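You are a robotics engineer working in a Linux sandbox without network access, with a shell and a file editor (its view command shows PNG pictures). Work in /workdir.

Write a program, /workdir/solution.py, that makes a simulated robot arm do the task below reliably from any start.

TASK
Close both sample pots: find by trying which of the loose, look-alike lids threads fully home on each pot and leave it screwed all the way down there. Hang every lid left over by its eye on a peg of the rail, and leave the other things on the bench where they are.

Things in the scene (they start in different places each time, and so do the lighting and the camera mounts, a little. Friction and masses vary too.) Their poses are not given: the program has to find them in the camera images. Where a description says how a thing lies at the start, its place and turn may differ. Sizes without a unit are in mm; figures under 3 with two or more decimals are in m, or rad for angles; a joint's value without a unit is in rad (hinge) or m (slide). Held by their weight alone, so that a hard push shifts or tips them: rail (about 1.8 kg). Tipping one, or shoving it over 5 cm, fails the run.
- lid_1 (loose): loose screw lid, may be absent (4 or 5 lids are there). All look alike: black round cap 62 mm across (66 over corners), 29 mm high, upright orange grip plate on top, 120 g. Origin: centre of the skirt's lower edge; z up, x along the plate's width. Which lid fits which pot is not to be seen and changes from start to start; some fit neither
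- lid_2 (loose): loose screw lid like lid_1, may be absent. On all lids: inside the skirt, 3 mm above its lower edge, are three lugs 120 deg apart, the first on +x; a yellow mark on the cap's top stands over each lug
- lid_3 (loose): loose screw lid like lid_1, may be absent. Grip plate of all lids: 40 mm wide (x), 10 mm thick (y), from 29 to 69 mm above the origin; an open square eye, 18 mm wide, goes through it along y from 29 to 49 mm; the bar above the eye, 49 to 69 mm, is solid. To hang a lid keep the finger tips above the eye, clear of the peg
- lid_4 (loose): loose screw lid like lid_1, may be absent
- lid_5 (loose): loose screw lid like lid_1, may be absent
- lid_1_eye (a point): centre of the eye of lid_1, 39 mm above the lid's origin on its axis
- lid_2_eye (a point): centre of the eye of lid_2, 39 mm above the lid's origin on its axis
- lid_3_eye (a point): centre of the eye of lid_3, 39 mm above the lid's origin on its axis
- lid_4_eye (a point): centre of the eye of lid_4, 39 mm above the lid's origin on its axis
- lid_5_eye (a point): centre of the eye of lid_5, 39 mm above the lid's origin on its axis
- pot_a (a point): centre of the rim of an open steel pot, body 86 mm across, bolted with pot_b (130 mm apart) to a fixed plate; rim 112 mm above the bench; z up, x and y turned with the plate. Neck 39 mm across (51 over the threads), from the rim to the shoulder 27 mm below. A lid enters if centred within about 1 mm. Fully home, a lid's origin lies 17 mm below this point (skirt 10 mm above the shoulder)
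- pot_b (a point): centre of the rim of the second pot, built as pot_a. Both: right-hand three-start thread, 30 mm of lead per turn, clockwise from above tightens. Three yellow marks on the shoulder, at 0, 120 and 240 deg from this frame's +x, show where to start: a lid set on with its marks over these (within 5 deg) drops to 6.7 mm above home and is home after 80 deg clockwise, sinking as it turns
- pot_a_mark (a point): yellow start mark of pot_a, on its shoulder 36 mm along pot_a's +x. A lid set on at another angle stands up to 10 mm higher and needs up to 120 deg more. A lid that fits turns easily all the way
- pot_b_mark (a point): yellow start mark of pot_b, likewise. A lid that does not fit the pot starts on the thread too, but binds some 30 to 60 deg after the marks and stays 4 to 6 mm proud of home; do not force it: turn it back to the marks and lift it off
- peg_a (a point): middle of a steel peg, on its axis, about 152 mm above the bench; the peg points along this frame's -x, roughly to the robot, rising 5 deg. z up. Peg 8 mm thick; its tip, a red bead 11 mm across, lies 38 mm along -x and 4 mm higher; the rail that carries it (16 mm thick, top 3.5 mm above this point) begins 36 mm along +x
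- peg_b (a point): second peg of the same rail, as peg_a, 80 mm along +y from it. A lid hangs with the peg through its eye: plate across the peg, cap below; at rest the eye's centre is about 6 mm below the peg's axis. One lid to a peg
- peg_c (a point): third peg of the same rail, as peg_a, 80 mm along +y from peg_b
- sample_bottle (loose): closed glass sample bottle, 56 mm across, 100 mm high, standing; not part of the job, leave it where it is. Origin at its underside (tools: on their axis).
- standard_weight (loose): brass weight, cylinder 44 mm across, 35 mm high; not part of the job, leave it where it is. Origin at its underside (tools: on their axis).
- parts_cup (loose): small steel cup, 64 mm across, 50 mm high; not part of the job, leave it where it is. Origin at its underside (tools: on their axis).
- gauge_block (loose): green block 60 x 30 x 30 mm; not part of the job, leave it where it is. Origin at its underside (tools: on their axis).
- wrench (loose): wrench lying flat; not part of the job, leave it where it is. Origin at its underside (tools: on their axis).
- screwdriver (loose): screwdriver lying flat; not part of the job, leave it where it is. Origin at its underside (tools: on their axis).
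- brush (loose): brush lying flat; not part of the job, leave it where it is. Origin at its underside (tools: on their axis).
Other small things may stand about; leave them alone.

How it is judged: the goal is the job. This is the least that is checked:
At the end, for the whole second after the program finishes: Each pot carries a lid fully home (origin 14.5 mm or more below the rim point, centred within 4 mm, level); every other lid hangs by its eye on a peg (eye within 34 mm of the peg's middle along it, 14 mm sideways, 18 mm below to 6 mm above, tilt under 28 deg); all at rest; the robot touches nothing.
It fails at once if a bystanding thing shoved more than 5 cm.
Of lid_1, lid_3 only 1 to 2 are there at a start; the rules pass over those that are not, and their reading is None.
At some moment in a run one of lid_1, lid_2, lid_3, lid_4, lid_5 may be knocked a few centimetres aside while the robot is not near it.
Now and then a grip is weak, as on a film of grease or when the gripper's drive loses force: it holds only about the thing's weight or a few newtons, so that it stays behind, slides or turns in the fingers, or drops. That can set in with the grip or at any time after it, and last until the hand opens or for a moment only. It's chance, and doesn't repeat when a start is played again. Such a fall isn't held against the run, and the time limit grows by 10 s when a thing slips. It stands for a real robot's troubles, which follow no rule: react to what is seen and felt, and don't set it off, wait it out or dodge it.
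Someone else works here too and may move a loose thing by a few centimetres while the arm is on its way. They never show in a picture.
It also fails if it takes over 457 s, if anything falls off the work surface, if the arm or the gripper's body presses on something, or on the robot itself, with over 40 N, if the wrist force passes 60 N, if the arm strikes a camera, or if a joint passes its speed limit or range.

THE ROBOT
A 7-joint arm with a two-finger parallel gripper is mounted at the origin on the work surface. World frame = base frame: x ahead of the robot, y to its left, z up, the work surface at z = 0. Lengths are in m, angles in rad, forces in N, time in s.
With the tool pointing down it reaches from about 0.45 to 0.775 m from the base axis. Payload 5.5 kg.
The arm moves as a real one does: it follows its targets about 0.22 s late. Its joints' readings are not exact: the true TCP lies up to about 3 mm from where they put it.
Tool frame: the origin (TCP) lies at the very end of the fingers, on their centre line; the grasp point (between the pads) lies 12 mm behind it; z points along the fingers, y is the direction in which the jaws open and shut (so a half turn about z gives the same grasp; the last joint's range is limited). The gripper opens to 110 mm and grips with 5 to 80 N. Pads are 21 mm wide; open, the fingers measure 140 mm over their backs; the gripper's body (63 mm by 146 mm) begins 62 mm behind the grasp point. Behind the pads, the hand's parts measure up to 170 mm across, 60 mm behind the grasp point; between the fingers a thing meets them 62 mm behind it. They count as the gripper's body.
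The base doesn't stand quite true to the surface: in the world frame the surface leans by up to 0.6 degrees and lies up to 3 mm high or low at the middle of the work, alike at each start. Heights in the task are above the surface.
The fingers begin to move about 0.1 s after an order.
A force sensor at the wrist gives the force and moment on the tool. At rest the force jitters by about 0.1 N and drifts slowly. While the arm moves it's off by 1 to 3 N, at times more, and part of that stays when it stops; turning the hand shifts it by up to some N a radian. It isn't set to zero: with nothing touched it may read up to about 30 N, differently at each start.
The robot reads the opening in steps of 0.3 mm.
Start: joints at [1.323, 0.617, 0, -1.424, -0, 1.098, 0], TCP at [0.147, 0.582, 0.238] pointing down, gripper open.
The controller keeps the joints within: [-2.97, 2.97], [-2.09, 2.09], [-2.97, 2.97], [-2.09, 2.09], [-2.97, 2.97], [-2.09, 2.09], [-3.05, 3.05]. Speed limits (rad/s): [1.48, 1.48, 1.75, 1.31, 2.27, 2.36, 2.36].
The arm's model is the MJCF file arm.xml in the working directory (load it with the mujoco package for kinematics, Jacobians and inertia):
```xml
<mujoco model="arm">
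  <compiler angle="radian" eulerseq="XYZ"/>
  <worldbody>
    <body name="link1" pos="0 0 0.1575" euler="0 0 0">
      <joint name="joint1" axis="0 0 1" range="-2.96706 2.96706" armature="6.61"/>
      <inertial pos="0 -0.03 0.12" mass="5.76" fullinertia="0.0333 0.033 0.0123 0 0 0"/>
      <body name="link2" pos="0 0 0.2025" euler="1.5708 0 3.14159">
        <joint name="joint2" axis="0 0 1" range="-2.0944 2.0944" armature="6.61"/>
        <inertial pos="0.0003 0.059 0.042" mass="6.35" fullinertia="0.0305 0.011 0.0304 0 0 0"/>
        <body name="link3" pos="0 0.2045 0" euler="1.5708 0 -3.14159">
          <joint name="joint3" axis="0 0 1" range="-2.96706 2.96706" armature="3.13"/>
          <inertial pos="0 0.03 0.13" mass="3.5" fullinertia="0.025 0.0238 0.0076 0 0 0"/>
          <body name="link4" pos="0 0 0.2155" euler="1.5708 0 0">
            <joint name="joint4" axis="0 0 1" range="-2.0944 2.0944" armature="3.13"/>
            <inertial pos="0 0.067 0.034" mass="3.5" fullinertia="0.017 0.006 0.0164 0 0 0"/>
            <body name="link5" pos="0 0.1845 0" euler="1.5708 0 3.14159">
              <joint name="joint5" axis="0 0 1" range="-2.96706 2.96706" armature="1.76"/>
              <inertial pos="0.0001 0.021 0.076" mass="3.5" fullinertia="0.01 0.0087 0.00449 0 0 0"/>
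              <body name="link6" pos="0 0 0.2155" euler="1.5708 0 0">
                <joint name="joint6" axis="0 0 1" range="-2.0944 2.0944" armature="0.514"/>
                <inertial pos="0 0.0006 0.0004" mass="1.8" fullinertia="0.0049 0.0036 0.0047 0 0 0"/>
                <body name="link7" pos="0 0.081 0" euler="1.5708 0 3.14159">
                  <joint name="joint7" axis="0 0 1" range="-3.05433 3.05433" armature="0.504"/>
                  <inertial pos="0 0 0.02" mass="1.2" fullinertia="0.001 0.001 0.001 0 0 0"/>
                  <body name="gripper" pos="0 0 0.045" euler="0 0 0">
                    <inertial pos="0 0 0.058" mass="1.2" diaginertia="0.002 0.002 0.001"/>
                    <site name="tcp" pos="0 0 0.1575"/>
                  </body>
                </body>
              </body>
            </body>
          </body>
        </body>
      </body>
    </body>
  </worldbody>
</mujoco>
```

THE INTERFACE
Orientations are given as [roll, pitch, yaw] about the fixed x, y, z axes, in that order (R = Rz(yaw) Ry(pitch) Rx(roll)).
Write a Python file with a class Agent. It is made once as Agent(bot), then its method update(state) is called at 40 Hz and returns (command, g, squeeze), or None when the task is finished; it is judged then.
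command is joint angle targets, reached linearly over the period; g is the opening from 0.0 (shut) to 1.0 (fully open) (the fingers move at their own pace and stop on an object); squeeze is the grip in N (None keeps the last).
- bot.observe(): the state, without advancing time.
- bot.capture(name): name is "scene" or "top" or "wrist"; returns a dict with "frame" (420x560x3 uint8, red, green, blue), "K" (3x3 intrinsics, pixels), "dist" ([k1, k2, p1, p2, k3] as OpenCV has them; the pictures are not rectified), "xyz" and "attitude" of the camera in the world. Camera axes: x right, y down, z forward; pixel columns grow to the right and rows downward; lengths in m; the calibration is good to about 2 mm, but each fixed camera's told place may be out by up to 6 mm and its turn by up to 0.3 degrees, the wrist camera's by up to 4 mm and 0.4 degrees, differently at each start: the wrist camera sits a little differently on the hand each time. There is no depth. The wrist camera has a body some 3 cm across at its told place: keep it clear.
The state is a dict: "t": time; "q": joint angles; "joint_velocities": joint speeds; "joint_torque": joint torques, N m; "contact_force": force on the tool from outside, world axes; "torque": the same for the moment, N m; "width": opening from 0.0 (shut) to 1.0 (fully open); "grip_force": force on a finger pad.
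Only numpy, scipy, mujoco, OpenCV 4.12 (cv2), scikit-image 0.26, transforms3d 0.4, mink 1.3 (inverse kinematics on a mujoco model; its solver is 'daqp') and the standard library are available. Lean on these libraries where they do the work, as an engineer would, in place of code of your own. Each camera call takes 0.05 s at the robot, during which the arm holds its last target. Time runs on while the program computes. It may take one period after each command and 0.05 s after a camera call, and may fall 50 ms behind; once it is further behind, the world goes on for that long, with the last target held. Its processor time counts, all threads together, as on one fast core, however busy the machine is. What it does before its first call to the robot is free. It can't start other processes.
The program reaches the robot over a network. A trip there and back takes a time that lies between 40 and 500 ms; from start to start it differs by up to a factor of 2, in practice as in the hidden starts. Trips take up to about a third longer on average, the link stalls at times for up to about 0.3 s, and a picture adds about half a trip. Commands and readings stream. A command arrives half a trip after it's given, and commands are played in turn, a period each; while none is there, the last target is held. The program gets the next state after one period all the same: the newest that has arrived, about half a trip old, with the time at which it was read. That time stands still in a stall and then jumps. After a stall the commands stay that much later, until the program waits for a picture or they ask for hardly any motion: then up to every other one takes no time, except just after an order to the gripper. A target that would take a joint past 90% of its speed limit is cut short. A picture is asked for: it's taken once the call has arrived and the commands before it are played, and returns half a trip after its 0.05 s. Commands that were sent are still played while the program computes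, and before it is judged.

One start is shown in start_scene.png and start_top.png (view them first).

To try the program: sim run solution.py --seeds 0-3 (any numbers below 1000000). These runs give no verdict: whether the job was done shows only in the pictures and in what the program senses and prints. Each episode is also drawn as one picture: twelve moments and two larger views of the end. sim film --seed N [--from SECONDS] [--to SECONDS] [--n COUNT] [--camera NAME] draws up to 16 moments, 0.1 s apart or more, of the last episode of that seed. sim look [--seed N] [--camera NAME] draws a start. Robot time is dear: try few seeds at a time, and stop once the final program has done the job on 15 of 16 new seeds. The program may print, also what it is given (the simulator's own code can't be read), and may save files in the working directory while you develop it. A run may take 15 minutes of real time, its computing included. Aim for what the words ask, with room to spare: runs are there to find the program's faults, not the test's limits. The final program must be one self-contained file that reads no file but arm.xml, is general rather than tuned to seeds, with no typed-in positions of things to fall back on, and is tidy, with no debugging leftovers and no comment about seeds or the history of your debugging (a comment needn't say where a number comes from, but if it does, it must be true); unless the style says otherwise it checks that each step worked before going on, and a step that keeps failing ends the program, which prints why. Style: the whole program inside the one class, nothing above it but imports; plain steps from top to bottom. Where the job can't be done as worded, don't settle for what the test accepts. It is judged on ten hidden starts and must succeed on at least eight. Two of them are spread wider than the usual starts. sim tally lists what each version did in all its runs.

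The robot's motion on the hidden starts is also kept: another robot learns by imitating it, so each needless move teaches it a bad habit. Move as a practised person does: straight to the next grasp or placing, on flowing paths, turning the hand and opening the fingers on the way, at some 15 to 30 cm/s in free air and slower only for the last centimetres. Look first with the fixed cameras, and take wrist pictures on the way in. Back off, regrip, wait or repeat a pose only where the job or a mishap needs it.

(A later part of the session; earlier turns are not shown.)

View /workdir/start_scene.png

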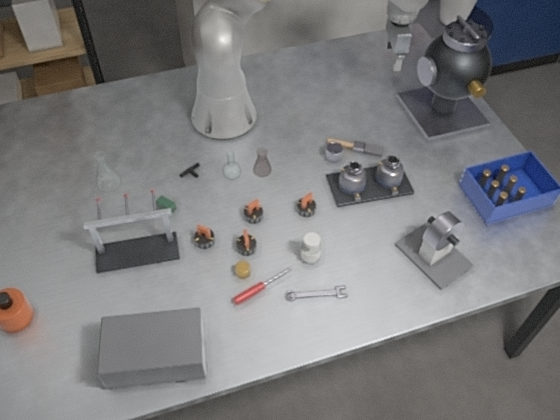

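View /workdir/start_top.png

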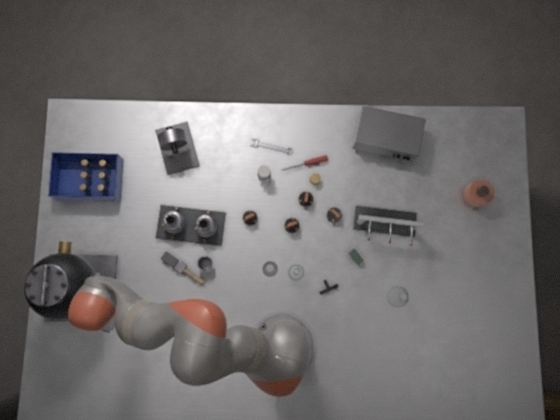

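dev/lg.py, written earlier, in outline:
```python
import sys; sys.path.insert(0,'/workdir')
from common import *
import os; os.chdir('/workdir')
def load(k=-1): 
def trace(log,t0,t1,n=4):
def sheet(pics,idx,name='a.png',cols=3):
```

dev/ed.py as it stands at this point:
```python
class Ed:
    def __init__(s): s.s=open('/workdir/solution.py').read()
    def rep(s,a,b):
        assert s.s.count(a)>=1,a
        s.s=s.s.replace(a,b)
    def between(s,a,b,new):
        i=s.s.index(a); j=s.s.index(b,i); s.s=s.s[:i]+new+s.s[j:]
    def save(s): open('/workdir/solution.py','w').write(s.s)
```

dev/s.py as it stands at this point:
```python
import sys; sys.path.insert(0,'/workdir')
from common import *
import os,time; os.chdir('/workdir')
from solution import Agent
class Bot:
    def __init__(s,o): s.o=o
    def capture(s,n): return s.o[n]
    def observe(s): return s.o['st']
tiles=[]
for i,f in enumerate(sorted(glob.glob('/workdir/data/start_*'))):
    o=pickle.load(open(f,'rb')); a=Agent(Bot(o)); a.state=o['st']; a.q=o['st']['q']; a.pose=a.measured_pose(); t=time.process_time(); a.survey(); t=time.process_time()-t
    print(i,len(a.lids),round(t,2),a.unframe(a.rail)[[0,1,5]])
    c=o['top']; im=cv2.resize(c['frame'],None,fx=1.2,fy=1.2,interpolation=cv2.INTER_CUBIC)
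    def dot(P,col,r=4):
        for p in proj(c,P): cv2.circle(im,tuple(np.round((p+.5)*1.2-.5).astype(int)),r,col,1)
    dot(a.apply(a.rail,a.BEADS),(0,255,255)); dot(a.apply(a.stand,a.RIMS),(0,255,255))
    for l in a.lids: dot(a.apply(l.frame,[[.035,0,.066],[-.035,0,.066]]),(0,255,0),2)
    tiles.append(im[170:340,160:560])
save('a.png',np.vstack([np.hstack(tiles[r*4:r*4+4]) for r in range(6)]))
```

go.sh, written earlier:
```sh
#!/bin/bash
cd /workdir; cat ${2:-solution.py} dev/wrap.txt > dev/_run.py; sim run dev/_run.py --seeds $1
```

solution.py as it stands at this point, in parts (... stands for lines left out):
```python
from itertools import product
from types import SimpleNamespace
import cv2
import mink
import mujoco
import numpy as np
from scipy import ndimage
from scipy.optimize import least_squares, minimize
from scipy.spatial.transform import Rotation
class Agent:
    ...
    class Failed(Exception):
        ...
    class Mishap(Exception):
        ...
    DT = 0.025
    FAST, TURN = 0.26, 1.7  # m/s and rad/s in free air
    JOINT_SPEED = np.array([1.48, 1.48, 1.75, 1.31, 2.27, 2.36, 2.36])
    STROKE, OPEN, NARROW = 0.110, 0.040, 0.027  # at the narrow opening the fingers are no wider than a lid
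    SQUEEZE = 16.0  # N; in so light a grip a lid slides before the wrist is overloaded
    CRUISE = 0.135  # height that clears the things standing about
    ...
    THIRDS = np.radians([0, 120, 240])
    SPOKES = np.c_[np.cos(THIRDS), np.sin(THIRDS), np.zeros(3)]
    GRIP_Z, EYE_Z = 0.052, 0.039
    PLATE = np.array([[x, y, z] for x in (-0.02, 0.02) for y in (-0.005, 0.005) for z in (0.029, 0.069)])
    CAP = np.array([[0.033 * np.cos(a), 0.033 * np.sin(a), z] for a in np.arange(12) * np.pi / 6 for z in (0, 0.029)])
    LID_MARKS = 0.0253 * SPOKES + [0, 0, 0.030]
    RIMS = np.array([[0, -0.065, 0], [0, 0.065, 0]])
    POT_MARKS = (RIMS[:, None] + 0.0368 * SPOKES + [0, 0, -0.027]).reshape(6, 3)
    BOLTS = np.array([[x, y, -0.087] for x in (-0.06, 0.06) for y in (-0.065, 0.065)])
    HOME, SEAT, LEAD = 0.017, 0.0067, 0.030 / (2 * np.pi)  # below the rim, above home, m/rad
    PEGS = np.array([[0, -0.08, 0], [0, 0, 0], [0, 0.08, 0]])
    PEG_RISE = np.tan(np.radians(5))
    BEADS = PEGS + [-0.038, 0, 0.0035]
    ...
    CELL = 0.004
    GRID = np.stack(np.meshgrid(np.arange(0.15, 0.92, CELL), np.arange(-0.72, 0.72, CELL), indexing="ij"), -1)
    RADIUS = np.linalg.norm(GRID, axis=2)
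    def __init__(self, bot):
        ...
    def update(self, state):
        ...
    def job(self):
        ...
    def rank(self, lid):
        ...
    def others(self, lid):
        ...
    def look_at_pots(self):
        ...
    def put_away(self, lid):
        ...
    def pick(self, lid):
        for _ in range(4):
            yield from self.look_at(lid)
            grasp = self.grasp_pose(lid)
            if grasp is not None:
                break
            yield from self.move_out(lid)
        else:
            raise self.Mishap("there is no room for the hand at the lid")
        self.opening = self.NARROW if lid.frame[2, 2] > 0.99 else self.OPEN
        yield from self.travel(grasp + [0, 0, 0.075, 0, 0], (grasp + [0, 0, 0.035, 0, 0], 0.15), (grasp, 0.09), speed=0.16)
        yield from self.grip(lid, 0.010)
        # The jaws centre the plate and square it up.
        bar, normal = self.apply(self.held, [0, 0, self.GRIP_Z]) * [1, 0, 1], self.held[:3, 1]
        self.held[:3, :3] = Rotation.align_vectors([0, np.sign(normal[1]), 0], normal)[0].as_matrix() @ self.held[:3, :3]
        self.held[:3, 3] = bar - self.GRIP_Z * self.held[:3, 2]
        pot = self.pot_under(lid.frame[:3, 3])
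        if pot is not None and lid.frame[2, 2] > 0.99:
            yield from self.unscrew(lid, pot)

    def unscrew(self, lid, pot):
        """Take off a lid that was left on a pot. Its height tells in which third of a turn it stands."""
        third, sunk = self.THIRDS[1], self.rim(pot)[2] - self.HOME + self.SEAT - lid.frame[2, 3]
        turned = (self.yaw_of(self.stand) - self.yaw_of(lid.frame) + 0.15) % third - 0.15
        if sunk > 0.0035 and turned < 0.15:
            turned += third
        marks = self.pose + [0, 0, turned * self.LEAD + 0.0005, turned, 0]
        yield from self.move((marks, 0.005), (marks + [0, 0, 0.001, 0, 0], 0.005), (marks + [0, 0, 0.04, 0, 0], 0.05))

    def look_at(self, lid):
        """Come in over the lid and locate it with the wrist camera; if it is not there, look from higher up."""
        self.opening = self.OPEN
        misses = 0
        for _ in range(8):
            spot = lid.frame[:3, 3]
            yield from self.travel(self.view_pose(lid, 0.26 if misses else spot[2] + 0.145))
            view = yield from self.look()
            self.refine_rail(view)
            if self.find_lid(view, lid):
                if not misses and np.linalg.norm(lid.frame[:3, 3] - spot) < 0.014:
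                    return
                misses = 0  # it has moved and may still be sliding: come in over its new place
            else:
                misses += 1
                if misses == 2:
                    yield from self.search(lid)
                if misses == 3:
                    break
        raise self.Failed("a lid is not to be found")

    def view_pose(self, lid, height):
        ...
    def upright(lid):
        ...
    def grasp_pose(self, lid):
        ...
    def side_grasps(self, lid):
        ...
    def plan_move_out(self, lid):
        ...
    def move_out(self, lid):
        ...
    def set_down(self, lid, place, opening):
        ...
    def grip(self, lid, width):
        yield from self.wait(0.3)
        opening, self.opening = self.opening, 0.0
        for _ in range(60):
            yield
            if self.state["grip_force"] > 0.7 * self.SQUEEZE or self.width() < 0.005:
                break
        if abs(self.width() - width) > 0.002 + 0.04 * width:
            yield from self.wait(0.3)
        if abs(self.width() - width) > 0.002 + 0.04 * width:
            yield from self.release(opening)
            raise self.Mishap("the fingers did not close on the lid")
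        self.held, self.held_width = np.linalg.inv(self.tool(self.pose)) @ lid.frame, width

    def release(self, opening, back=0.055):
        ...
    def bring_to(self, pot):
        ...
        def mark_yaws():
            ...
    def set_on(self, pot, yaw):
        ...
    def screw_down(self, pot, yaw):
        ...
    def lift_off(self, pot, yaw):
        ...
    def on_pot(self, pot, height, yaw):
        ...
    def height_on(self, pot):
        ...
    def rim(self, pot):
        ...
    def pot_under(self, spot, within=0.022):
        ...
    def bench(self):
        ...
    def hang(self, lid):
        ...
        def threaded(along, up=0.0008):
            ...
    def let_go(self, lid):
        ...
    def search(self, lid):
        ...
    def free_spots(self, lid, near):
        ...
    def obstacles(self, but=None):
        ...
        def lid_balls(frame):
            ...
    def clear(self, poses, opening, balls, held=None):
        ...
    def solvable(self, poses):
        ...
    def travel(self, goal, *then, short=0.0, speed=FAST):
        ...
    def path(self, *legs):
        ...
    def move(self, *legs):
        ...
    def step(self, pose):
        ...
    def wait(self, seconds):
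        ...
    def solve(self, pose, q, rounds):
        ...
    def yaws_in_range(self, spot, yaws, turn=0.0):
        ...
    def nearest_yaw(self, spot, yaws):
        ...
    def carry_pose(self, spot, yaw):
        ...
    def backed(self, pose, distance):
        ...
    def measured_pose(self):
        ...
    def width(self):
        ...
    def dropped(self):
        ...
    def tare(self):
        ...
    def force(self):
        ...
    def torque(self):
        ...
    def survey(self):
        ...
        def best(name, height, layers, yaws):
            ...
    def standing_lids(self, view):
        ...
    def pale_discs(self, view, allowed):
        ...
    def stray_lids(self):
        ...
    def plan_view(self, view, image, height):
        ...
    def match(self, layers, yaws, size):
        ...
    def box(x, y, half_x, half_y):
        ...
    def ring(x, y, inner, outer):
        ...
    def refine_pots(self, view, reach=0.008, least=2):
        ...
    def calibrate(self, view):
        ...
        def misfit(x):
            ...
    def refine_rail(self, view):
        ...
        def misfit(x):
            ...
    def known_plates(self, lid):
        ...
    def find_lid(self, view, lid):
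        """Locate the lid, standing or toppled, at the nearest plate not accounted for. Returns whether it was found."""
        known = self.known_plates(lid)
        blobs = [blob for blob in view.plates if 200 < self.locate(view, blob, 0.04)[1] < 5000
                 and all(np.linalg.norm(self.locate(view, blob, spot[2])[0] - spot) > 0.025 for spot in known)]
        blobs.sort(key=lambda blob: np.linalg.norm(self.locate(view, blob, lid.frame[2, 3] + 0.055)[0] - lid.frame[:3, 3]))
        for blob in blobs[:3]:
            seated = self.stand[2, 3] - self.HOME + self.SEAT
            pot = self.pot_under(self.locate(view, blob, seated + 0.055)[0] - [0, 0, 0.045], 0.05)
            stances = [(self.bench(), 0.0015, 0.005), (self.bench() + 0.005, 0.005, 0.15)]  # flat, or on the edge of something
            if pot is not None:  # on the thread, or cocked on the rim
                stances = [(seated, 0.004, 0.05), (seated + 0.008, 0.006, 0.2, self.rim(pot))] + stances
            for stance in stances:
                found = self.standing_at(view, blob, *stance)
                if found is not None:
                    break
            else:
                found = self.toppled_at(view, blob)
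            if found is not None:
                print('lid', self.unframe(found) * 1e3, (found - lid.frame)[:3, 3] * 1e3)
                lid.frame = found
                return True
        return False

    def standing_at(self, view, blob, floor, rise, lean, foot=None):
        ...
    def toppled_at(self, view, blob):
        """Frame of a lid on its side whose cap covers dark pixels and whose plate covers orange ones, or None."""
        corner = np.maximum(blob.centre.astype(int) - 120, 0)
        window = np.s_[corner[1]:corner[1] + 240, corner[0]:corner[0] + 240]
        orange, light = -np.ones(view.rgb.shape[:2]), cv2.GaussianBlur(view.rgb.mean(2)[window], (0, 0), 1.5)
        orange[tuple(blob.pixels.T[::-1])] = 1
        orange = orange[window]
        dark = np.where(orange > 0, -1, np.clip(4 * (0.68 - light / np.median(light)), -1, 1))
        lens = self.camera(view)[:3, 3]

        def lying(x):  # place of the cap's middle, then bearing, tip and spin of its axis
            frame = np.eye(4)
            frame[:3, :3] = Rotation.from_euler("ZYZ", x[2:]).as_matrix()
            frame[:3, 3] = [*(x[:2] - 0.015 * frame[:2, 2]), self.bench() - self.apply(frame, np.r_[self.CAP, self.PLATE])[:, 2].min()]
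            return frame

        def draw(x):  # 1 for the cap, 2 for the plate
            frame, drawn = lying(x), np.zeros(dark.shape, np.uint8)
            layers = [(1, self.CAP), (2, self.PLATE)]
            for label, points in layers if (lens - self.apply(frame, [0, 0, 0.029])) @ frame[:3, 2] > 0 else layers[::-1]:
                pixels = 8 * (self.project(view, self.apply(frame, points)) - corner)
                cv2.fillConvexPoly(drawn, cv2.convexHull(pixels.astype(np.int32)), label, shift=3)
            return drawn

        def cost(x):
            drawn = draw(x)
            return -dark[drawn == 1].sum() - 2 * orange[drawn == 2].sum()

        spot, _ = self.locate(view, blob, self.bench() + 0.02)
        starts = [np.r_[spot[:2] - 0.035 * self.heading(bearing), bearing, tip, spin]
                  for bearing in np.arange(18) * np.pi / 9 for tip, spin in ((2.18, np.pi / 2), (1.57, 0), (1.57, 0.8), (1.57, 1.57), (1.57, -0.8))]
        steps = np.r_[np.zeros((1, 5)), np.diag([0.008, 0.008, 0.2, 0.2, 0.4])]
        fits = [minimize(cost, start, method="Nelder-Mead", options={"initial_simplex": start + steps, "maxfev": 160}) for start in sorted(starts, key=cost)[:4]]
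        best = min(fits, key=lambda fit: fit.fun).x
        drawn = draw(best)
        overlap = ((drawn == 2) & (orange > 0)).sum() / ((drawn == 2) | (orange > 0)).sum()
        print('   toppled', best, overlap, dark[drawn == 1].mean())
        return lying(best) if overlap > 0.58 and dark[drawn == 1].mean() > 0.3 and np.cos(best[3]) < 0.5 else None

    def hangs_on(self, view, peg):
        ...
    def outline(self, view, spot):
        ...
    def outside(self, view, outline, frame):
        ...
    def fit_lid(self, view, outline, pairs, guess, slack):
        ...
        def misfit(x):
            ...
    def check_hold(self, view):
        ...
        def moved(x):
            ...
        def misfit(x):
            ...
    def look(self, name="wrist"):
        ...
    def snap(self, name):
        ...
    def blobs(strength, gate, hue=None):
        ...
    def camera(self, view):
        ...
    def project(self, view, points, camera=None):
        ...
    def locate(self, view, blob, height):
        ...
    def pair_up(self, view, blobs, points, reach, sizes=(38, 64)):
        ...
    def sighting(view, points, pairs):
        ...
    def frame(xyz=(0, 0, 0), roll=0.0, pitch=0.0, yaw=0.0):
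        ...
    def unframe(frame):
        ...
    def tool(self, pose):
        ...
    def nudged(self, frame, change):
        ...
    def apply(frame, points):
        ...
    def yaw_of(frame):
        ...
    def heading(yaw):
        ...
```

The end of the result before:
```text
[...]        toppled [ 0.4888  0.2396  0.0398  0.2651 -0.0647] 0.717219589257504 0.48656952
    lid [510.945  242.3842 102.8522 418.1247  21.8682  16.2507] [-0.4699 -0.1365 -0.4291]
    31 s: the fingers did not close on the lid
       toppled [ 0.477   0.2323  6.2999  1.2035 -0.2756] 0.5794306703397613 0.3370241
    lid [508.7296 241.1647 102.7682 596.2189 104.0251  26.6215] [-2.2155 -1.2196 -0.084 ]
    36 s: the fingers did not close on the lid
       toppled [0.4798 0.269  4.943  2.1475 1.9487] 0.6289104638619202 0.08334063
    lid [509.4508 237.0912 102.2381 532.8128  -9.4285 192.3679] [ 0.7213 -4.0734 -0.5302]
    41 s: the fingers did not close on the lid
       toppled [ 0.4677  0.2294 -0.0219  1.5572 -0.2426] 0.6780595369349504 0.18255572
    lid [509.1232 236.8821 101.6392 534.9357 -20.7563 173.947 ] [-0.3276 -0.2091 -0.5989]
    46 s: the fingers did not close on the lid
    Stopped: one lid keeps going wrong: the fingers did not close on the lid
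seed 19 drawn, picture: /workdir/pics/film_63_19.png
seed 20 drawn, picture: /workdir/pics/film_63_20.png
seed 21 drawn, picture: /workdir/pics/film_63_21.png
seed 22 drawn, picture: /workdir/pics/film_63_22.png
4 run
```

```bash
cd /workdir/dev && python -c "
from lg import *
l,p=load('a48f'); raw(l,15,18.6,6); raw(l,25,27.3,6); sheet(p,[5,6,7,9,10,11])
l,p=load('9f2f'); trace(l,17.5,21.6,8)
"
```

View /workdir/pics/a.png

```text
15.01 [506. 237. 229.] [3.1 0. ] [496. 245. 244.] [0. 0. 0.] w 40.0 g 40 0 pick/travel/move/step
15.16 [510. 234. 209.] [3.03 0.  ] [496. 245. 244.] [ 0.1 -0.   0.1] w 40.0 g 40 0 pick/travel/move/step
15.32 [510. 233. 188.] [3.03 0.  ] [496. 245. 244.] [0.  0.2 0.1] w 40.0 g 40 0 pick/travel/move/step
15.47 [510. 233. 173.] [3.03 0.  ] [498. 243. 242.] [-0.8  0.6  1.2] w 40.0 g 40 0 pick/travel/move/step
15.62 [510. 233. 160.] [3.03 0.  ] [504. 238. 231.] [ 0.3 -0.   1.5] w 40.0 g 40 0 pick/travel/move/step
15.76 [510. 233. 153.] [3.03 0.  ] [508. 235. 214.] [ 0.6 -0.2  0.9] w 40.0 g 40 0 pick/travel/move/step
15.89 [510. 233. 152.] [3.03 0.  ] [509. 234. 197.] [0.3 0.5 0.3] w 40.0 g 40 0 pick/grip/wait
16.03 [510. 233. 152.] [3.03 0.  ] [510. 234. 181.] [ 0.5  0.9 -0.2] w 40.0 g 40 0 pick/grip/wait
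16.23 [510. 233. 152.] [3.03 0.  ] [510. 233. 164.] [ 0.4 -0.1 -0.4] w 40.0 g 0 0 pick/grip
16.36 [510. 233. 152.] [3.03 0.  ] [510. 233. 156.] [ 0.4 -0.1 -0.6] w 40.0 g 0 0 pick/grip
16.52 [510. 233. 152.] [3.03 0.  ] [510. 233. 153.] [-0.1  0.6 -0. ] w 40.0 g 0 0 pick/grip
16.68 [510. 233. 152.] [3.03 0.  ] [510. 233. 152.] [0.  0.3 0.3] w 40.0 g 0 0 pick/grip
16.82 [510. 233. 152.] [3.03 0.  ] [510. 234. 152.] [-0.2  2.   2.6] w 12.1 g 0 16 put_away/bring_to/travel/move/step
16.98 [510. 233. 163.] [ 3.03 -0.  ] [510. 234. 152.] [-0.1  1.8  2.6] w 12.1 g 0 16 put_away/bring_to/travel/move/step
17.10 [510. 235. 184.] [ 3.11 -0.02] [510. 234. 152.] [-0.2  1.8  2.6] w 12.1 g 0 16 put_away/bring_to/travel/move/step
17.23 [510. 237. 188.] [ 3.25 -0.06] [510. 234. 152.] [-0.3  1.8  2.6] w 12.1 g 0 16 put_away/bring_to/travel/move/step
17.41 [510. 237. 188.] [ 3.26 -0.06] [510. 234. 152.] [-0.   2.7 -0.1] w 12.1 g 0 16 put_away/bring_to/look/wait
17.57 [510. 237. 188.] [ 3.26 -0.06] [510. 234. 160.] [  8.8   5.3 -24.8] w 11.0 g 0 15 put_away/bring_to/look/wait
18.35 [509. 237. 192.] [ 3.26 -0.06] [510. 237. 188.] [0.4 0.3 0.2] w 0.6 g 40 0 pick/look_at/travel/move/step
18.48 [502. 236. 219.] [ 3.26 -0.03] [510. 237. 188.] [0.5 0.4 0.1] w 0.6 g 40 0 pick/look_at/travel/move/step
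25.02 [512. 220. 150.] [3.16 0.  ] [512. 220. 158.] [0. 0. 0.] w 40.0 g 0 0 pick/grip
25.14 [512. 220. 150.] [3.16 0.  ] [512. 220. 153.] [-0.5  0.5 -0.2] w 40.0 g 0 0 pick/grip
25.29 [512. 220. 150.] [3.16 0.  ] [512. 220. 151.] [ 0.1 -0.   0.4] w 40.0 g 0 0 pick/grip
25.45 [512. 220. 150.] [3.16 0.  ] [512. 220. 150.] [0.1 0.5 0.3] w 35.2 g 0 0 pick/grip
25.59 [512. 220. 150.] [3.16 0.  ] [512. 220. 150.] [-0.6 -0.1  4.1] w 14.4 g 0 15 pick/grip/wait
25.77 [512. 220. 150.] [3.16 0.  ] [512. 220. 150.] [-0.8  0.3  3.9] w 14.4 g 0 15 pick/grip/wait
25.91 [512. 220. 150.] [3.16 0.  ] [512. 220. 150.] [-0.8  0.2  4. ] w 14.4 g 40 15 pick/grip/release/wait
26.04 [512. 220. 154.] [3.16 0.  ] [512. 220. 150.] [-0.8  0.2  4. ] w 14.4 g 40 15 pick/grip/release/move/step
26.21 [512. 220. 173.] [3.16 0.  ] [512. 220. 150.] [-0.8  0.3  4. ] w 14.4 g 40 15 pick/grip/release/move/step
26.37 [512. 220. 197.] [3.16 0.  ] [512. 220. 150.] [0.2 0.4 0.3] w 19.2 g 40 0 pick/grip/release/move/step
26.48 [512. 220. 205.] [3.16 0.  ] [512. 220. 150.] [0.2 0.3 0.3] w 37.5 g 40 0 pick/grip/release/move/step
26.66 [511. 221. 206.] [3.16 0.  ] [512. 220. 153.] [ 0.1  0.2 -0.8] w 40.0 g 40 0 pick/look_at/travel/move/step
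26.81 [506. 229. 223.] [3.16 0.  ] [512. 220. 165.] [ 0.9  0.4 -0.4] w 40.0 g 40 0 pick/look_at/travel/move/step
26.97 [498. 240. 244.] [3.16 0.  ] [512. 220. 187.] [-0.7  0.7  1.6] w 40.0 g 40 0 pick/look_at/travel/move/step
27.12 [496. 242. 248.] [3.16 0.  ] [512. 220. 200.] [0.3 0.2 1.1] w 40.0 g 40 0 pick/look_at/look/wait
27.24 [496. 242. 248.] [3.16 0.  ] [511. 221. 205.] [ 0.7 -0.6 -0.8] w 40.0 g 40 0 pick/look_at/look/wait
 17.50  | F   0.0   0.0   0.0 M  0.000  0.000  0.000 w 9.9 g 16 put_away/bring_to/travel/move/step
 17.72  | F   0.3  -0.3  -0.1 M -0.007 -0.008 -0.010 w 9.9 g 16 put_away/bring_to/travel/move/step
 17.93  | F   0.3  -0.4  -0.1 M  0.001 -0.005 -0.005 w 9.9 g 16 put_away/bring_to/travel/move/step
 18.11  | F   0.8  -1.3  -0.4 M -0.074 -0.042 -0.011 w 9.9 g 16 put_away/bring_to/travel/move/step
 18.32  | F   0.7  -1.0   0.0 M -0.062 -0.042 -0.003 w 9.9 g 16 put_away/bring_to/travel/move/step
 18.52  | F  -0.2  -0.5  -0.1 M  0.023  0.007 -0.009 w 9.9 g 16 put_away/bring_to/travel/move/step
 18.71  | F  -0.6   0.9   1.0 M  0.091  0.057 -0.008 w 9.9 g 16 put_away/bring_to/travel/move/step
 18.88 cmd  -0.0  -0.0  23.4 a -0.0 | meas   1.1  -1.5  36.6 a -0.0 | F   0.1   0.6   0.1 M  0.028  0.014 -0.009 w 9.9 g 16 put_away/set_on/step
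 19.07 cmd  -0.0  -0.0  22.4 a -0.0 | meas   0.1  -0.3  29.5 a -0.0 | F   0.5  -0.5  -0.0 M  0.016 -0.002 -0.001 w 9.9 g 16 put_away/set_on/step
 19.30 cmd  -0.0  -0.0  21.4 a -0.0 | meas  -0.0  -0.1  24.9 a -0.0 | F   0.1   0.1   0.3 M  0.004 -0.004 -0.001 w 9.9 g 16 put_away/set_on/step
 19.51 cmd  -0.0  -0.0  20.4 a -0.0 | meas  -0.0  -0.0  23.4 a -0.0 | F   0.1   0.0   0.2 M  0.008 -0.007 -0.007 w 9.9 g 16 put_away/set_on/step
 19.73 cmd  -0.0  -0.0  18.7 a -0.0 | meas  -0.0  -0.0  22.2 a  0.0 | F   0.5  -0.2   0.3 M  0.011 -0.006 -0.012 w 9.9 g 16 put_away/set_on/step
 19.91 cmd  -0.0  -0.0  16.3 a -0.0 | meas  -0.0  -0.0  21.4 a  0.0 | F   0.3  -0.3   0.5 M  0.011 -0.014 -0.008 w 9.9 g 16 put_away/set_on/step
 20.11 cmd  -0.0  -0.0  13.9 a -0.0 | meas  -0.0  -0.0  20.3 a  0.0 | F   0.0  -0.1  -0.1 M  0.006 -0.017  0.000 w 9.9 g 16 put_away/set_on/step
 20.31 cmd  -0.0  -0.0  11.5 a -0.0 | meas  -0.0  -0.0  18.7 a -0.0 | F   0.0   0.1   0.4 M  0.043  0.005 -0.010 w 9.9 g 16 put_away/set_on/step
 20.52 cmd  -0.0  -0.0   9.6 a -0.0 | meas  -0.0  -0.0  16.3 a -0.0 | F   0.6   0.4  -0.2 M  0.043  0.013 -0.011 w 9.9 g 16 put_away/set_on/step
 20.73 cmd  -0.0  -0.0   9.4 a  0.0 | meas   0.3   0.1  14.4 a  0.0 | F  -2.1  -2.6  28.7 M -0.492  0.506 -0.031 w 9.9 g 16 put_away/set_on/move/step
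 20.93 cmd  -0.0  -0.0  16.6 a -0.0 | meas   0.6   0.3  12.4 a  0.0 | F  -2.7  -2.8  34.5 M -0.535  0.681 -0.049 w 9.9 g 16 put_away/set_on/move/step
 21.12 cmd  -0.0  -0.0  28.6 a -0.0 | meas   0.5   0.3  10.6 a  0.0 | F  -3.1  -3.0  34.1 M -0.549  0.780 -0.053 w 9.9 g 16 put_away/set_on/move/step
 21.32 cmd  -0.0  -0.0  38.5 a -0.0 | meas   0.3   0.2  10.8 a  0.0 | F   0.2  -0.5   6.8 M -0.044  0.121 -0.074 w 9.9 g 16 put_away/set_on/move/step
 21.51 cmd   0.2  -0.0  40.0 a -0.0 | meas  -0.1  -0.0  16.1 a -0.0 | F   0.2  -0.3  -0.2 M  0.005 -0.011 -0.003 w 9.9 g 16 let_go/travel/move/step
```

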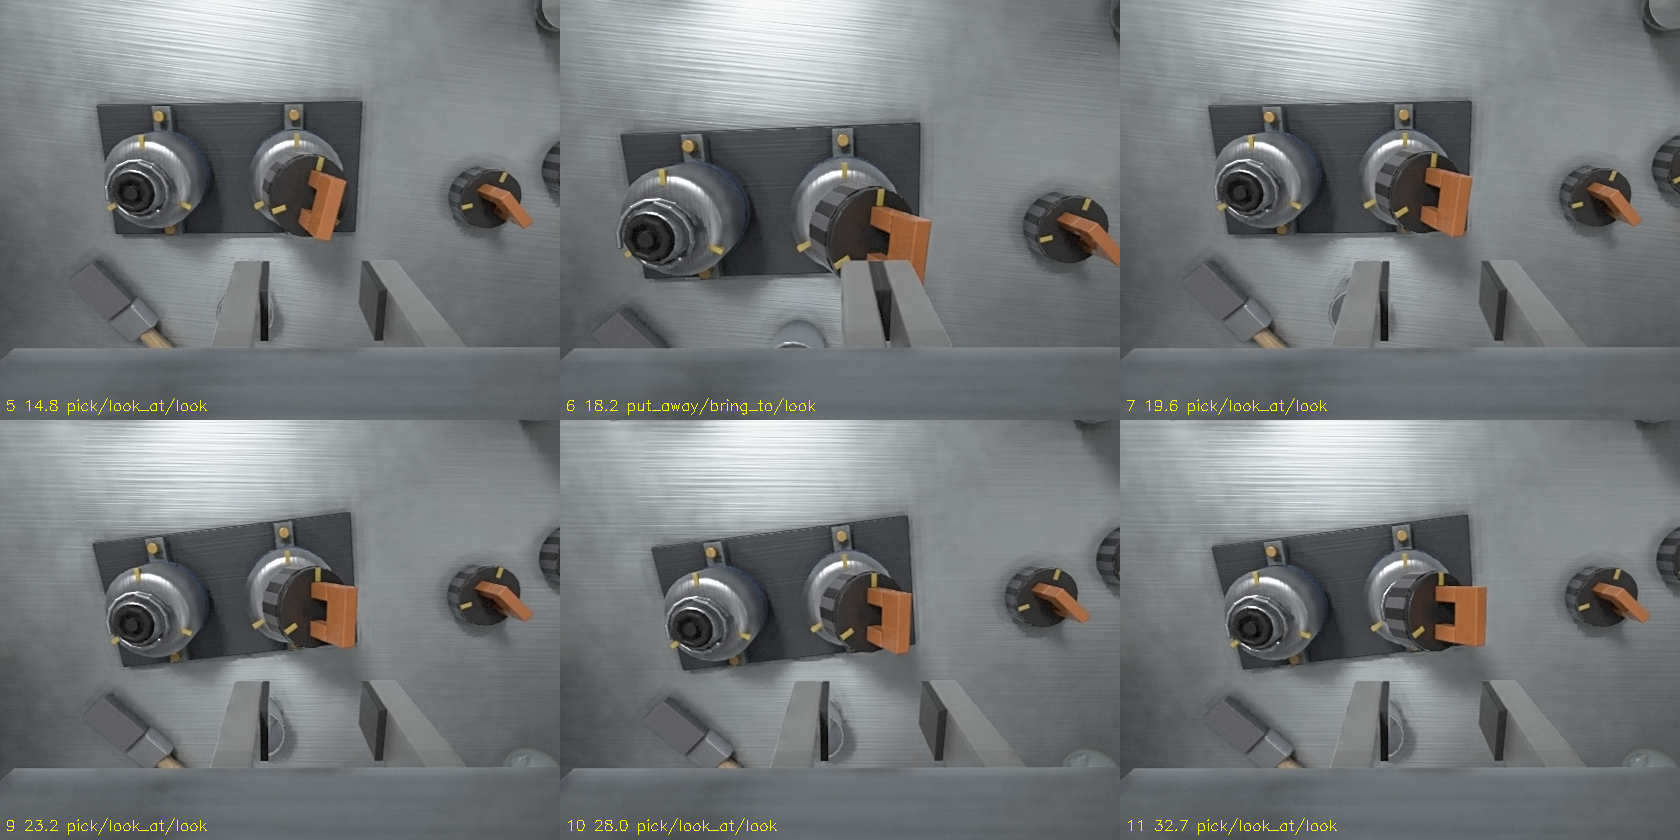

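```bash
cd /workdir/dev && cat > e10.py <<'E'
from ed import Ed
e=Ed()
e.rep("overlap > 0.58 and dark[drawn == 1].mean() > 0.3 and","overlap > 0.5 and overlap + dark[drawn == 1].mean() > 1.03 and")
e.rep("if pot is not None and lid.frame[2, 2] > 0.99:","if pot is not None:")
e.between("        marks = self.pose + [0, 0, turned","    def look_at(self","""        height = max(self.SEAT - sunk + turned * self.LEAD, self.SEAT) + 0.0005
        yield from self.move(*[(self.on_pot(pot, height + rise, self.pose[3] + turned), speed)
                               for rise, speed in ((0, 0.006), (0.001, 0.005), (0.038, 0.05))])

""")
e.between("        if abs(self.width() - width) > 0.002","            yield from self.release(opening)","""        if self.width() > width + 0.003:
            yield from self.wait(0.3)
        if not 0.85 * width < self.width() < width + 0.008:
""")
e.save()
E
python e10.py; cat > topple.txt <<'E'

_Plain0 = Agent
class Agent(_Plain0):
    _k = 0
    def put_away(s, lid):
        s._k += 1
        if s._k in (2, 4):
            spot = s.free_spots(lid, [0.56, 0.0])[0]; yaw = s.pose[3]
            sign = 1 if s.heading(yaw) @ spot < 0 else -1
            P = np.r_[spot + sign * -0.04 * s.heading(yaw), 0.125, yaw, sign * 0.95]
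            yield from s.move((s.pose + [0, 0, 0.13, 0, 0], 0.2), (P + [0, 0, 0.04, 0, 0], 0.2), (P, 0.1))
            yield from s.wait(0.3); s.opening = 0.04; yield from s.wait(0.8); s.held = None
            yield from s.move((np.r_[spot, 0.2, yaw, 0], 0.2))
            lid.frame = s.frame([*spot, 0]); raise s.Mishap('TOPPLE')
        if s._k == 5: raise s.Failed('enough')
        if s._k == 3:
            yield from s.let_go(lid); return
        yield from s.let_go(lid)
E
cd ..; dev/go.sh 22-25 dev/topple.txt | grep -v -E '^    (pots|rail|bottomed|tight|seat|   stand)'
```

```text
seed 22: stopped at 35.98 s: the force at the wrist passed 60 N (35.98 s, 1.11 s of it while the program computed)
  peaks (forces smoothed over 0.04 s; joint_speed as a share of its limit): {'wrist_N': 66.24, 'joint_speed': 0.76}
  printed:
    /workdir/data/run_1799223516.88_d796.pks
    lid [ 398.3369  152.7711   -2.373    -0.7091    0.3219 1254.4228] [4.6411 2.1042 0.2701]
    lid [  506.3236    37.21      -2.2686     1.028     -0.0305 -2246.9784] [4.6278 2.543  0.3746]
    23 s: TOPPLE
       toppled [0.6418 0.0669 1.4321 2.1277 1.4122] 0.88 0.80518043
    lid [ 640.0301   54.284    40.7015 2133.4143  134.4531 3087.2165] [74.3343 19.617  40.7015]
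       toppled [0.6446 0.0687 1.4482 2.15   1.7404] 0.7366336633663366 0.7921891
    lid [ 643.0283   56.2248   42.0753 2156.6617 -141.7281 2925.5427] [2.9982 1.9409 1.3738]
seed 23: stopped at 17.70 s: the force at the wrist passed 60 N (17.7 s, 0.85 s of it while the program computed)
  peaks (forces smoothed over 0.04 s; joint_speed as a share of its limit): {'wrist_N': 85.44, 'joint_speed': 0.85}; upsets: ['lid_2 was moved 27 mm at 6.3 s']
  printed:
    /workdir/data/run_1799223517.07_f859.pks
    lid [ 486.6357  122.8794    0.926    -1.598     0.5078 1280.1173] [ 1.0795 -4.8002  0.0484]
    lid [534.7597  36.2839   1.532    0.2547   0.4532  89.461 ] [1.2035 0.6043 0.6544]
seed 24: ran (49.68 s, 0.83 s of it while the program computed)
  peaks (forces smoothed over 0.04 s; joint_speed as a share of its limit): {'wrist_N': 6.38, 'joint_speed': 0.77}; upsets: ['lid_1 was moved 35 mm at 6.7 s', 'lid_2 knocked at 33.8 s']
  printed:
    /workdir/data/run_1799223517.11_f404.pks
    lid [  424.582    142.6958    -2.5951     1.2348     0.102  -1200.2267] [ 1.4087 -1.6473  0.0772]
    lid [492.5027  31.8686  -2.8409   0.2388  -0.109  296.7047] [ 1.3294  3.5255 -0.1686]
    23 s: TOPPLE
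    lid [  592.8932    14.5205    -1.8866     0.9936     0.4915 -1999.7144] [61.7199  2.1774 -1.8866]
    lid [  589.8947    14.44      -2.007      0.0732     0.1044 -2002.5255] [-2.9985 -0.0806 -0.1204]
    lid [  529.125     12.308     -2.177      1.2958    -0.0294 -2002.1883] [-94.0483 -12.0351   0.4953]
    lid [  529.1242    13.3018    -2.1929     0.2652     0.0583 -1998.7383] [-0.0008  0.9937 -0.0159]
    43 s: TOPPLE
    lid [467.8964 -27.9864  -2.7309   0.336    0.5739 531.0429] [-63.2769 -40.3295  -2.7309]
    lid [466.0648 -26.7444  -2.3611  -0.241    0.4304 533.354 ] [-1.8317  1.242   0.3698]
    Stopped: enough
seed 25: ran (62.29 s, 1.18 s of it while the program computed)
  peaks (forces smoothed over 0.04 s; joint_speed as a share of its limit): {'wrist_N': 6.38, 'joint_speed': 0.82}
  printed:
    /workdir/data/run_1799223517.02_68ba.pks
    lid [ 471.233  -183.4897   -0.1872   -1.0013   -0.422   211.8635] [ 0.9749 -1.7568  0.9156]
    lid [449.4098 -72.8629  -0.4839  -0.0103   0.3487 439.0146] [-6.7436 -0.9616  0.6189]
    lid [ 437.8413  136.3831   -0.846    -0.7298   -0.1659 2414.8857] [ 3.5832 -1.884   0.2568]
    34 s: TOPPLE
       toppled [ 0.6211 -0.0653  5.3552  1.845  -0.5307] 0.9538266919671095 0.2293035
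    lid [  612.3988   -53.7799    38.5165 -2078.1091   979.5535 -2931.1789] [46.1407 -8.047  38.5165]
       toppled [ 0.6229 -0.0717  5.34    1.8468 -0.5722] 0.9376344086021505 0.3741962
    lid [  614.4      -59.9688    38.5139 -2052.7465   942.2418 -2914.2425] [ 2.0012 -6.1889 -0.0026]
    38 s: the hand can't get at the lid
    lid [  604.2498    36.3788    -0.3325    -0.4805    -0.0593 -1051.1571] [-2.0083 -5.8882  0.7703]
    lid [  489.1402     8.1926    -0.5171     0.4071    -0.1075 -1479.945 ] [-1.1179 -6.0744  0.5858]
    55 s: TOPPLE
    lid [  597.451     42.7692    -0.3271     1.5425    -0.0326 -1050.0316] [55.1929 52.5021 -0.3271]
    lid [  601.4027    43.2177     0.2299     1.484      0.257  -1049.3455] [3.9517 0.4485 0.557 ]
    Stopped: enough
seed 22 drawn, picture: /workdir/pics/film_67_22.png
seed 23 drawn, picture: /workdir/pics/film_67_23.png
seed 24 drawn, picture: /workdir/pics/film_67_24.png
seed 25 drawn, picture: /workdir/pics/film_67_25.png
4 run
```

```bash
cd /workdir/dev && python -c "
from lg import *
l,p=load('d796'); raw(l,27,37,8); print()
l,p=load('f859'); raw(l,16,18,6)
"; cd ..; sim film --seed 22 --from 28.5 --to 35.9 --n 12
```

View /workdir/pics/film_67_22.png

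```text
27.38 [646.  99. 186.] [ 1.43 -0.  ] [646.  99. 186.] [0. 0. 0.] w 40.0 g 86 0 pick/move_out/move/step
27.58 [646.  99. 186.] [ 1.43 -0.06] [646.  99. 186.] [0.1 0.  0. ] w 40.0 g 86 0 pick/move_out/move/step
27.77 [647.  98. 186.] [ 1.44 -0.19] [646.  99. 186.] [ 0.1  0.  -0. ] w 40.0 g 86 0 pick/move_out/move/step
27.97 [647.  97. 186.] [ 1.44 -0.33] [646.  99. 186.] [ 0.1 -0.3 -0.2] w 76.1 g 86 0 pick/move_out/move/step
28.15 [647.  97. 186.] [ 1.44 -0.47] [646.  98. 186.] [ 0.  -1.   0.6] w 85.9 g 86 0 pick/move_out/move/step
28.38 [648.  96. 186.] [ 1.45 -0.61] [646.  98. 185.] [-0.  -0.2  0.1] w 85.9 g 86 0 pick/move_out/move/step
28.56 [648.  95. 172.] [ 1.45 -0.69] [646.  97. 185.] [0.1 0.2 0.2] w 85.9 g 86 0 pick/move_out/move/step
28.78 [648.  95. 141.] [ 1.45 -0.7 ] [647.  97. 185.] [ 0.3 -0.5  0. ] w 85.9 g 86 0 pick/move_out/move/step
28.97 [648.  95. 110.] [ 1.45 -0.7 ] [647.  96. 185.] [ 0.6  0.5 -0.3] w 85.9 g 86 0 pick/move_out/move/step
29.18 [647.  91.  88.] [ 1.45 -0.7 ] [648.  96. 179.] [ 0.3 -0.2  1.1] w 85.9 g 86 0 pick/move_out/move/step
29.38 [647.  85.  73.] [ 1.45 -0.7 ] [648.  96. 156.] [ 0.3 -0.4 -0.1] w 85.9 g 86 0 pick/move_out/move/step
29.57 [646.  78.  59.] [ 1.45 -0.7 ] [648.  96. 127.] [ 0.6  0.4 -0.5] w 85.9 g 86 0 pick/move_out/move/step
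29.77 [645.  71.  44.] [ 1.45 -0.7 ] [648.  94. 100.] [-0.2  1.2 -1. ] w 85.9 g 86 0 pick/move_out/move/step
29.97 [644.  65.  31.] [ 1.45 -0.7 ] [647.  89.  83.] [-0.2  0.6  0.6] w 85.9 g 86 0 pick/move_out/move/step
30.18 [644.  64.  28.] [ 1.45 -0.7 ] [646.  82.  67.] [0.  0.  0.6] w 85.9 g 86 0 pick/move_out/move/step
30.32 [644.  64.  28.] [ 1.45 -0.7 ] [646.  77.  56.] [0.1 0.  0.4] w 85.9 g 86 0 pick/move_out/grip/wait
30.57 [644.  64.  28.] [ 1.45 -0.7 ] [645.  69.  39.] [ 0.5 -0.4 -0.3] w 85.9 g 0 0 pick/move_out/grip
30.76 [644.  64.  28.] [ 1.45 -0.7 ] [644.  65.  30.] [-0.3 -0.4 -0. ] w 85.9 g 0 0 pick/move_out/grip
30.98 [644.  64.  28.] [ 1.45 -0.7 ] [644.  64.  28.] [ 0.4 -0.   0.1] w 85.9 g 0 0 pick/move_out/grip
31.17 [644.  64.  29.] [ 1.45 -0.7 ] [644.  64.  28.] [ 0.3 -0.2  1.2] w 65.4 g 0 16 pick/move_out/move/step
31.37 [645.  70.  41.] [ 1.45 -0.7 ] [644.  64.  28.] [ 0.4 -0.1  1.3] w 65.4 g 0 16 pick/move_out/move/step
31.57 [646.  78.  59.] [ 1.45 -0.7 ] [644.  64.  28.] [ 0.3 -0.1  1.5] w 65.4 g 0 16 pick/move_out/move/step
31.77 [647.  87.  78.] [ 1.45 -0.7 ] [644.  64.  29.] [ 0.4 -0.6 -2.1] w 65.4 g 0 16 pick/move_out/move/step
31.98 [648.  94.  98.] [ 1.45 -0.7 ] [645.  69.  40.] [ 0.7 -0.9 -2.1] w 65.4 g 0 16 pick/move_out/move/step
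32.17 [648.  95. 131.] [ 1.45 -0.7 ] [646.  77.  57.] [ 1.1  0.3 -1.5] w 65.4 g 0 16 pick/move_out/move/step
32.37 [648.  95. 166.] [ 1.45 -0.69] [647.  85.  73.] [ 0.7  0.  -1.2] w 65.4 g 0 16 pick/move_out/move/step
32.58 [647.  93. 179.] [ 1.45 -0.61] [648.  93.  96.] [ 0.3 -0.2 -1.8] w 65.4 g 0 16 pick/move_out/move/step
32.78 [644.  90. 176.] [ 1.45 -0.47] [648.  95. 127.] [-0.   0.3 -1.1] w 65.4 g 0 16 pick/move_out/move/step
32.98 [642.  86. 173.] [ 1.45 -0.33] [648.  95. 159.] [ 0.2  0.8 -0. ] w 65.4 g 0 16 pick/move_out/move/step
33.18 [640.  82. 170.] [ 1.45 -0.19] [647.  94. 175.] [ 0.2  0.2 -0.3] w 65.4 g 0 16 pick/move_out/move/step
33.38 [638.  79. 167.] [ 1.45 -0.05] [645.  90. 175.] [ 0.5  0.3 -1. ] w 65.4 g 0 16 pick/move_out/move/step
33.56 [636.  75. 164.] [1.45 0.09] [643.  87. 173.] [ 0.9 -0.  -1.4] w 65.4 g 0 16 pick/move_out/move/step
33.78 [634.  72. 161.] [1.45 0.23] [640.  83. 170.] [ 0.3 -0.2 -0.5] w 65.4 g 0 16 pick/move_out/move/step
33.98 [631.  68. 158.] [1.45 0.37] [638.  80. 167.] [-0.1  0.  -0.6] w 65.4 g 0 16 pick/move_out/move/step
34.17 [629.  64. 155.] [1.45 0.51] [635.  76. 164.] [ 0.5  0.4 -1. ] w 65.4 g 0 16 pick/move_out/move/step
34.37 [627.  61. 152.] [1.45 0.65] [633.  73. 161.] [ 0.9 -0.4 -1.2] w 65.4 g 0 16 pick/move_out/move/step
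34.58 [626.  59. 140.] [1.45 0.73] [631.  69. 158.] [ 0.6  0.8 -1. ] w 65.4 g 0 16 pick/move_out/move/step
34.77 [626.  59. 117.] [1.45 0.73] [629.  66. 155.] [-0.  -0.4 -1.1] w 65.4 g 0 16 pick/move_out/move/step
34.98 [626.  59.  93.] [1.45 0.73] [627.  62. 152.] [-0.3 -0.2 -0.6] w 65.4 g 0 16 pick/move_out/move/step
35.18 [626.  59.  69.] [1.45 0.73] [626.  59. 142.] [ 0.1 -1.  -1.3] w 65.4 g 0 16 pick/move_out/move/step
35.36 [626.  59.  47.] [1.45 0.73] [626.  59. 124.] [ 0.8 -0.5 -1.3] w 65.4 g 0 16 pick/move_out/move/step
35.56 [626.  59.  43.] [1.45 0.73] [626.  59. 101.] [ 0.4  0.5 -0.9] w 65.4 g 0 16 pick/move_out/set_down/move/step
35.77 [626.  59.  43.] [1.45 0.73] [626.  59.  76.] [ 0.4  0.4 -0.8] w 65.4 g 0 16 pick/move_out/set_down/move/step

16.01 [601.  39. 166.] [3.23 0.89] [584.  38. 171.] [0. 0. 0.] w 9.9 g 0 16 put_away/move/step
16.17 [602.  39. 165.] [3.23 0.9 ] [588.  38. 170.] [ 0.1 -0.1  0.2] w 9.9 g 0 16 put_away/move/step
16.32 [602.  39. 165.] [3.23 0.9 ] [589.  38. 167.] [ 0.7 -0.4  0.2] w 9.9 g 0 16 put_away/move/step
16.48 [603.  39. 164.] [3.23 0.92] [586.  38. 164.] [-0.4  0.1 -1.1] w 9.9 g 0 16 put_away/move/step
16.62 [604.  39. 161.] [3.23 0.93] [592.  38. 171.] [-1.2  0.2 -2.6] w 9.9 g 0 16 put_away/move/step
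16.75 [605.  39. 160.] [3.23 0.94] [610.  38. 192.] [ 0.6 -0.2 -1.6] w 9.9 g 0 16 put_away/move/step
16.93 [605.  39. 160.] [3.23 0.94] [642.  34. 230.] [-0.7 -6.3  2.8] w 9.9 g 0 16 put_away/move/step
17.07 [605.  39. 160.] [3.23 0.94] [668.  57. 253.] [ 2. -4.  5.] w 9.9 g 0 16 put_away/move/step
17.21 [605.  39. 160.] [3.23 0.94] [668. 100. 246.] [ 2.5 -3.5  5. ] w 9.9 g 0 16 put_away/move/step
17.37 [605.  39. 160.] [3.23 0.94] [633. 166. 207.] [3.2 3.2 2.1] w 9.9 g 0 16 put_away/move/step
17.52 [605.  39. 160.] [3.23 0.94] [581. 209. 162.] [ 1.7  1.2 -0.7] w 9.9 g 0 16 put_away/move/step
picture: /workdir/pics/part_6_22.png
```

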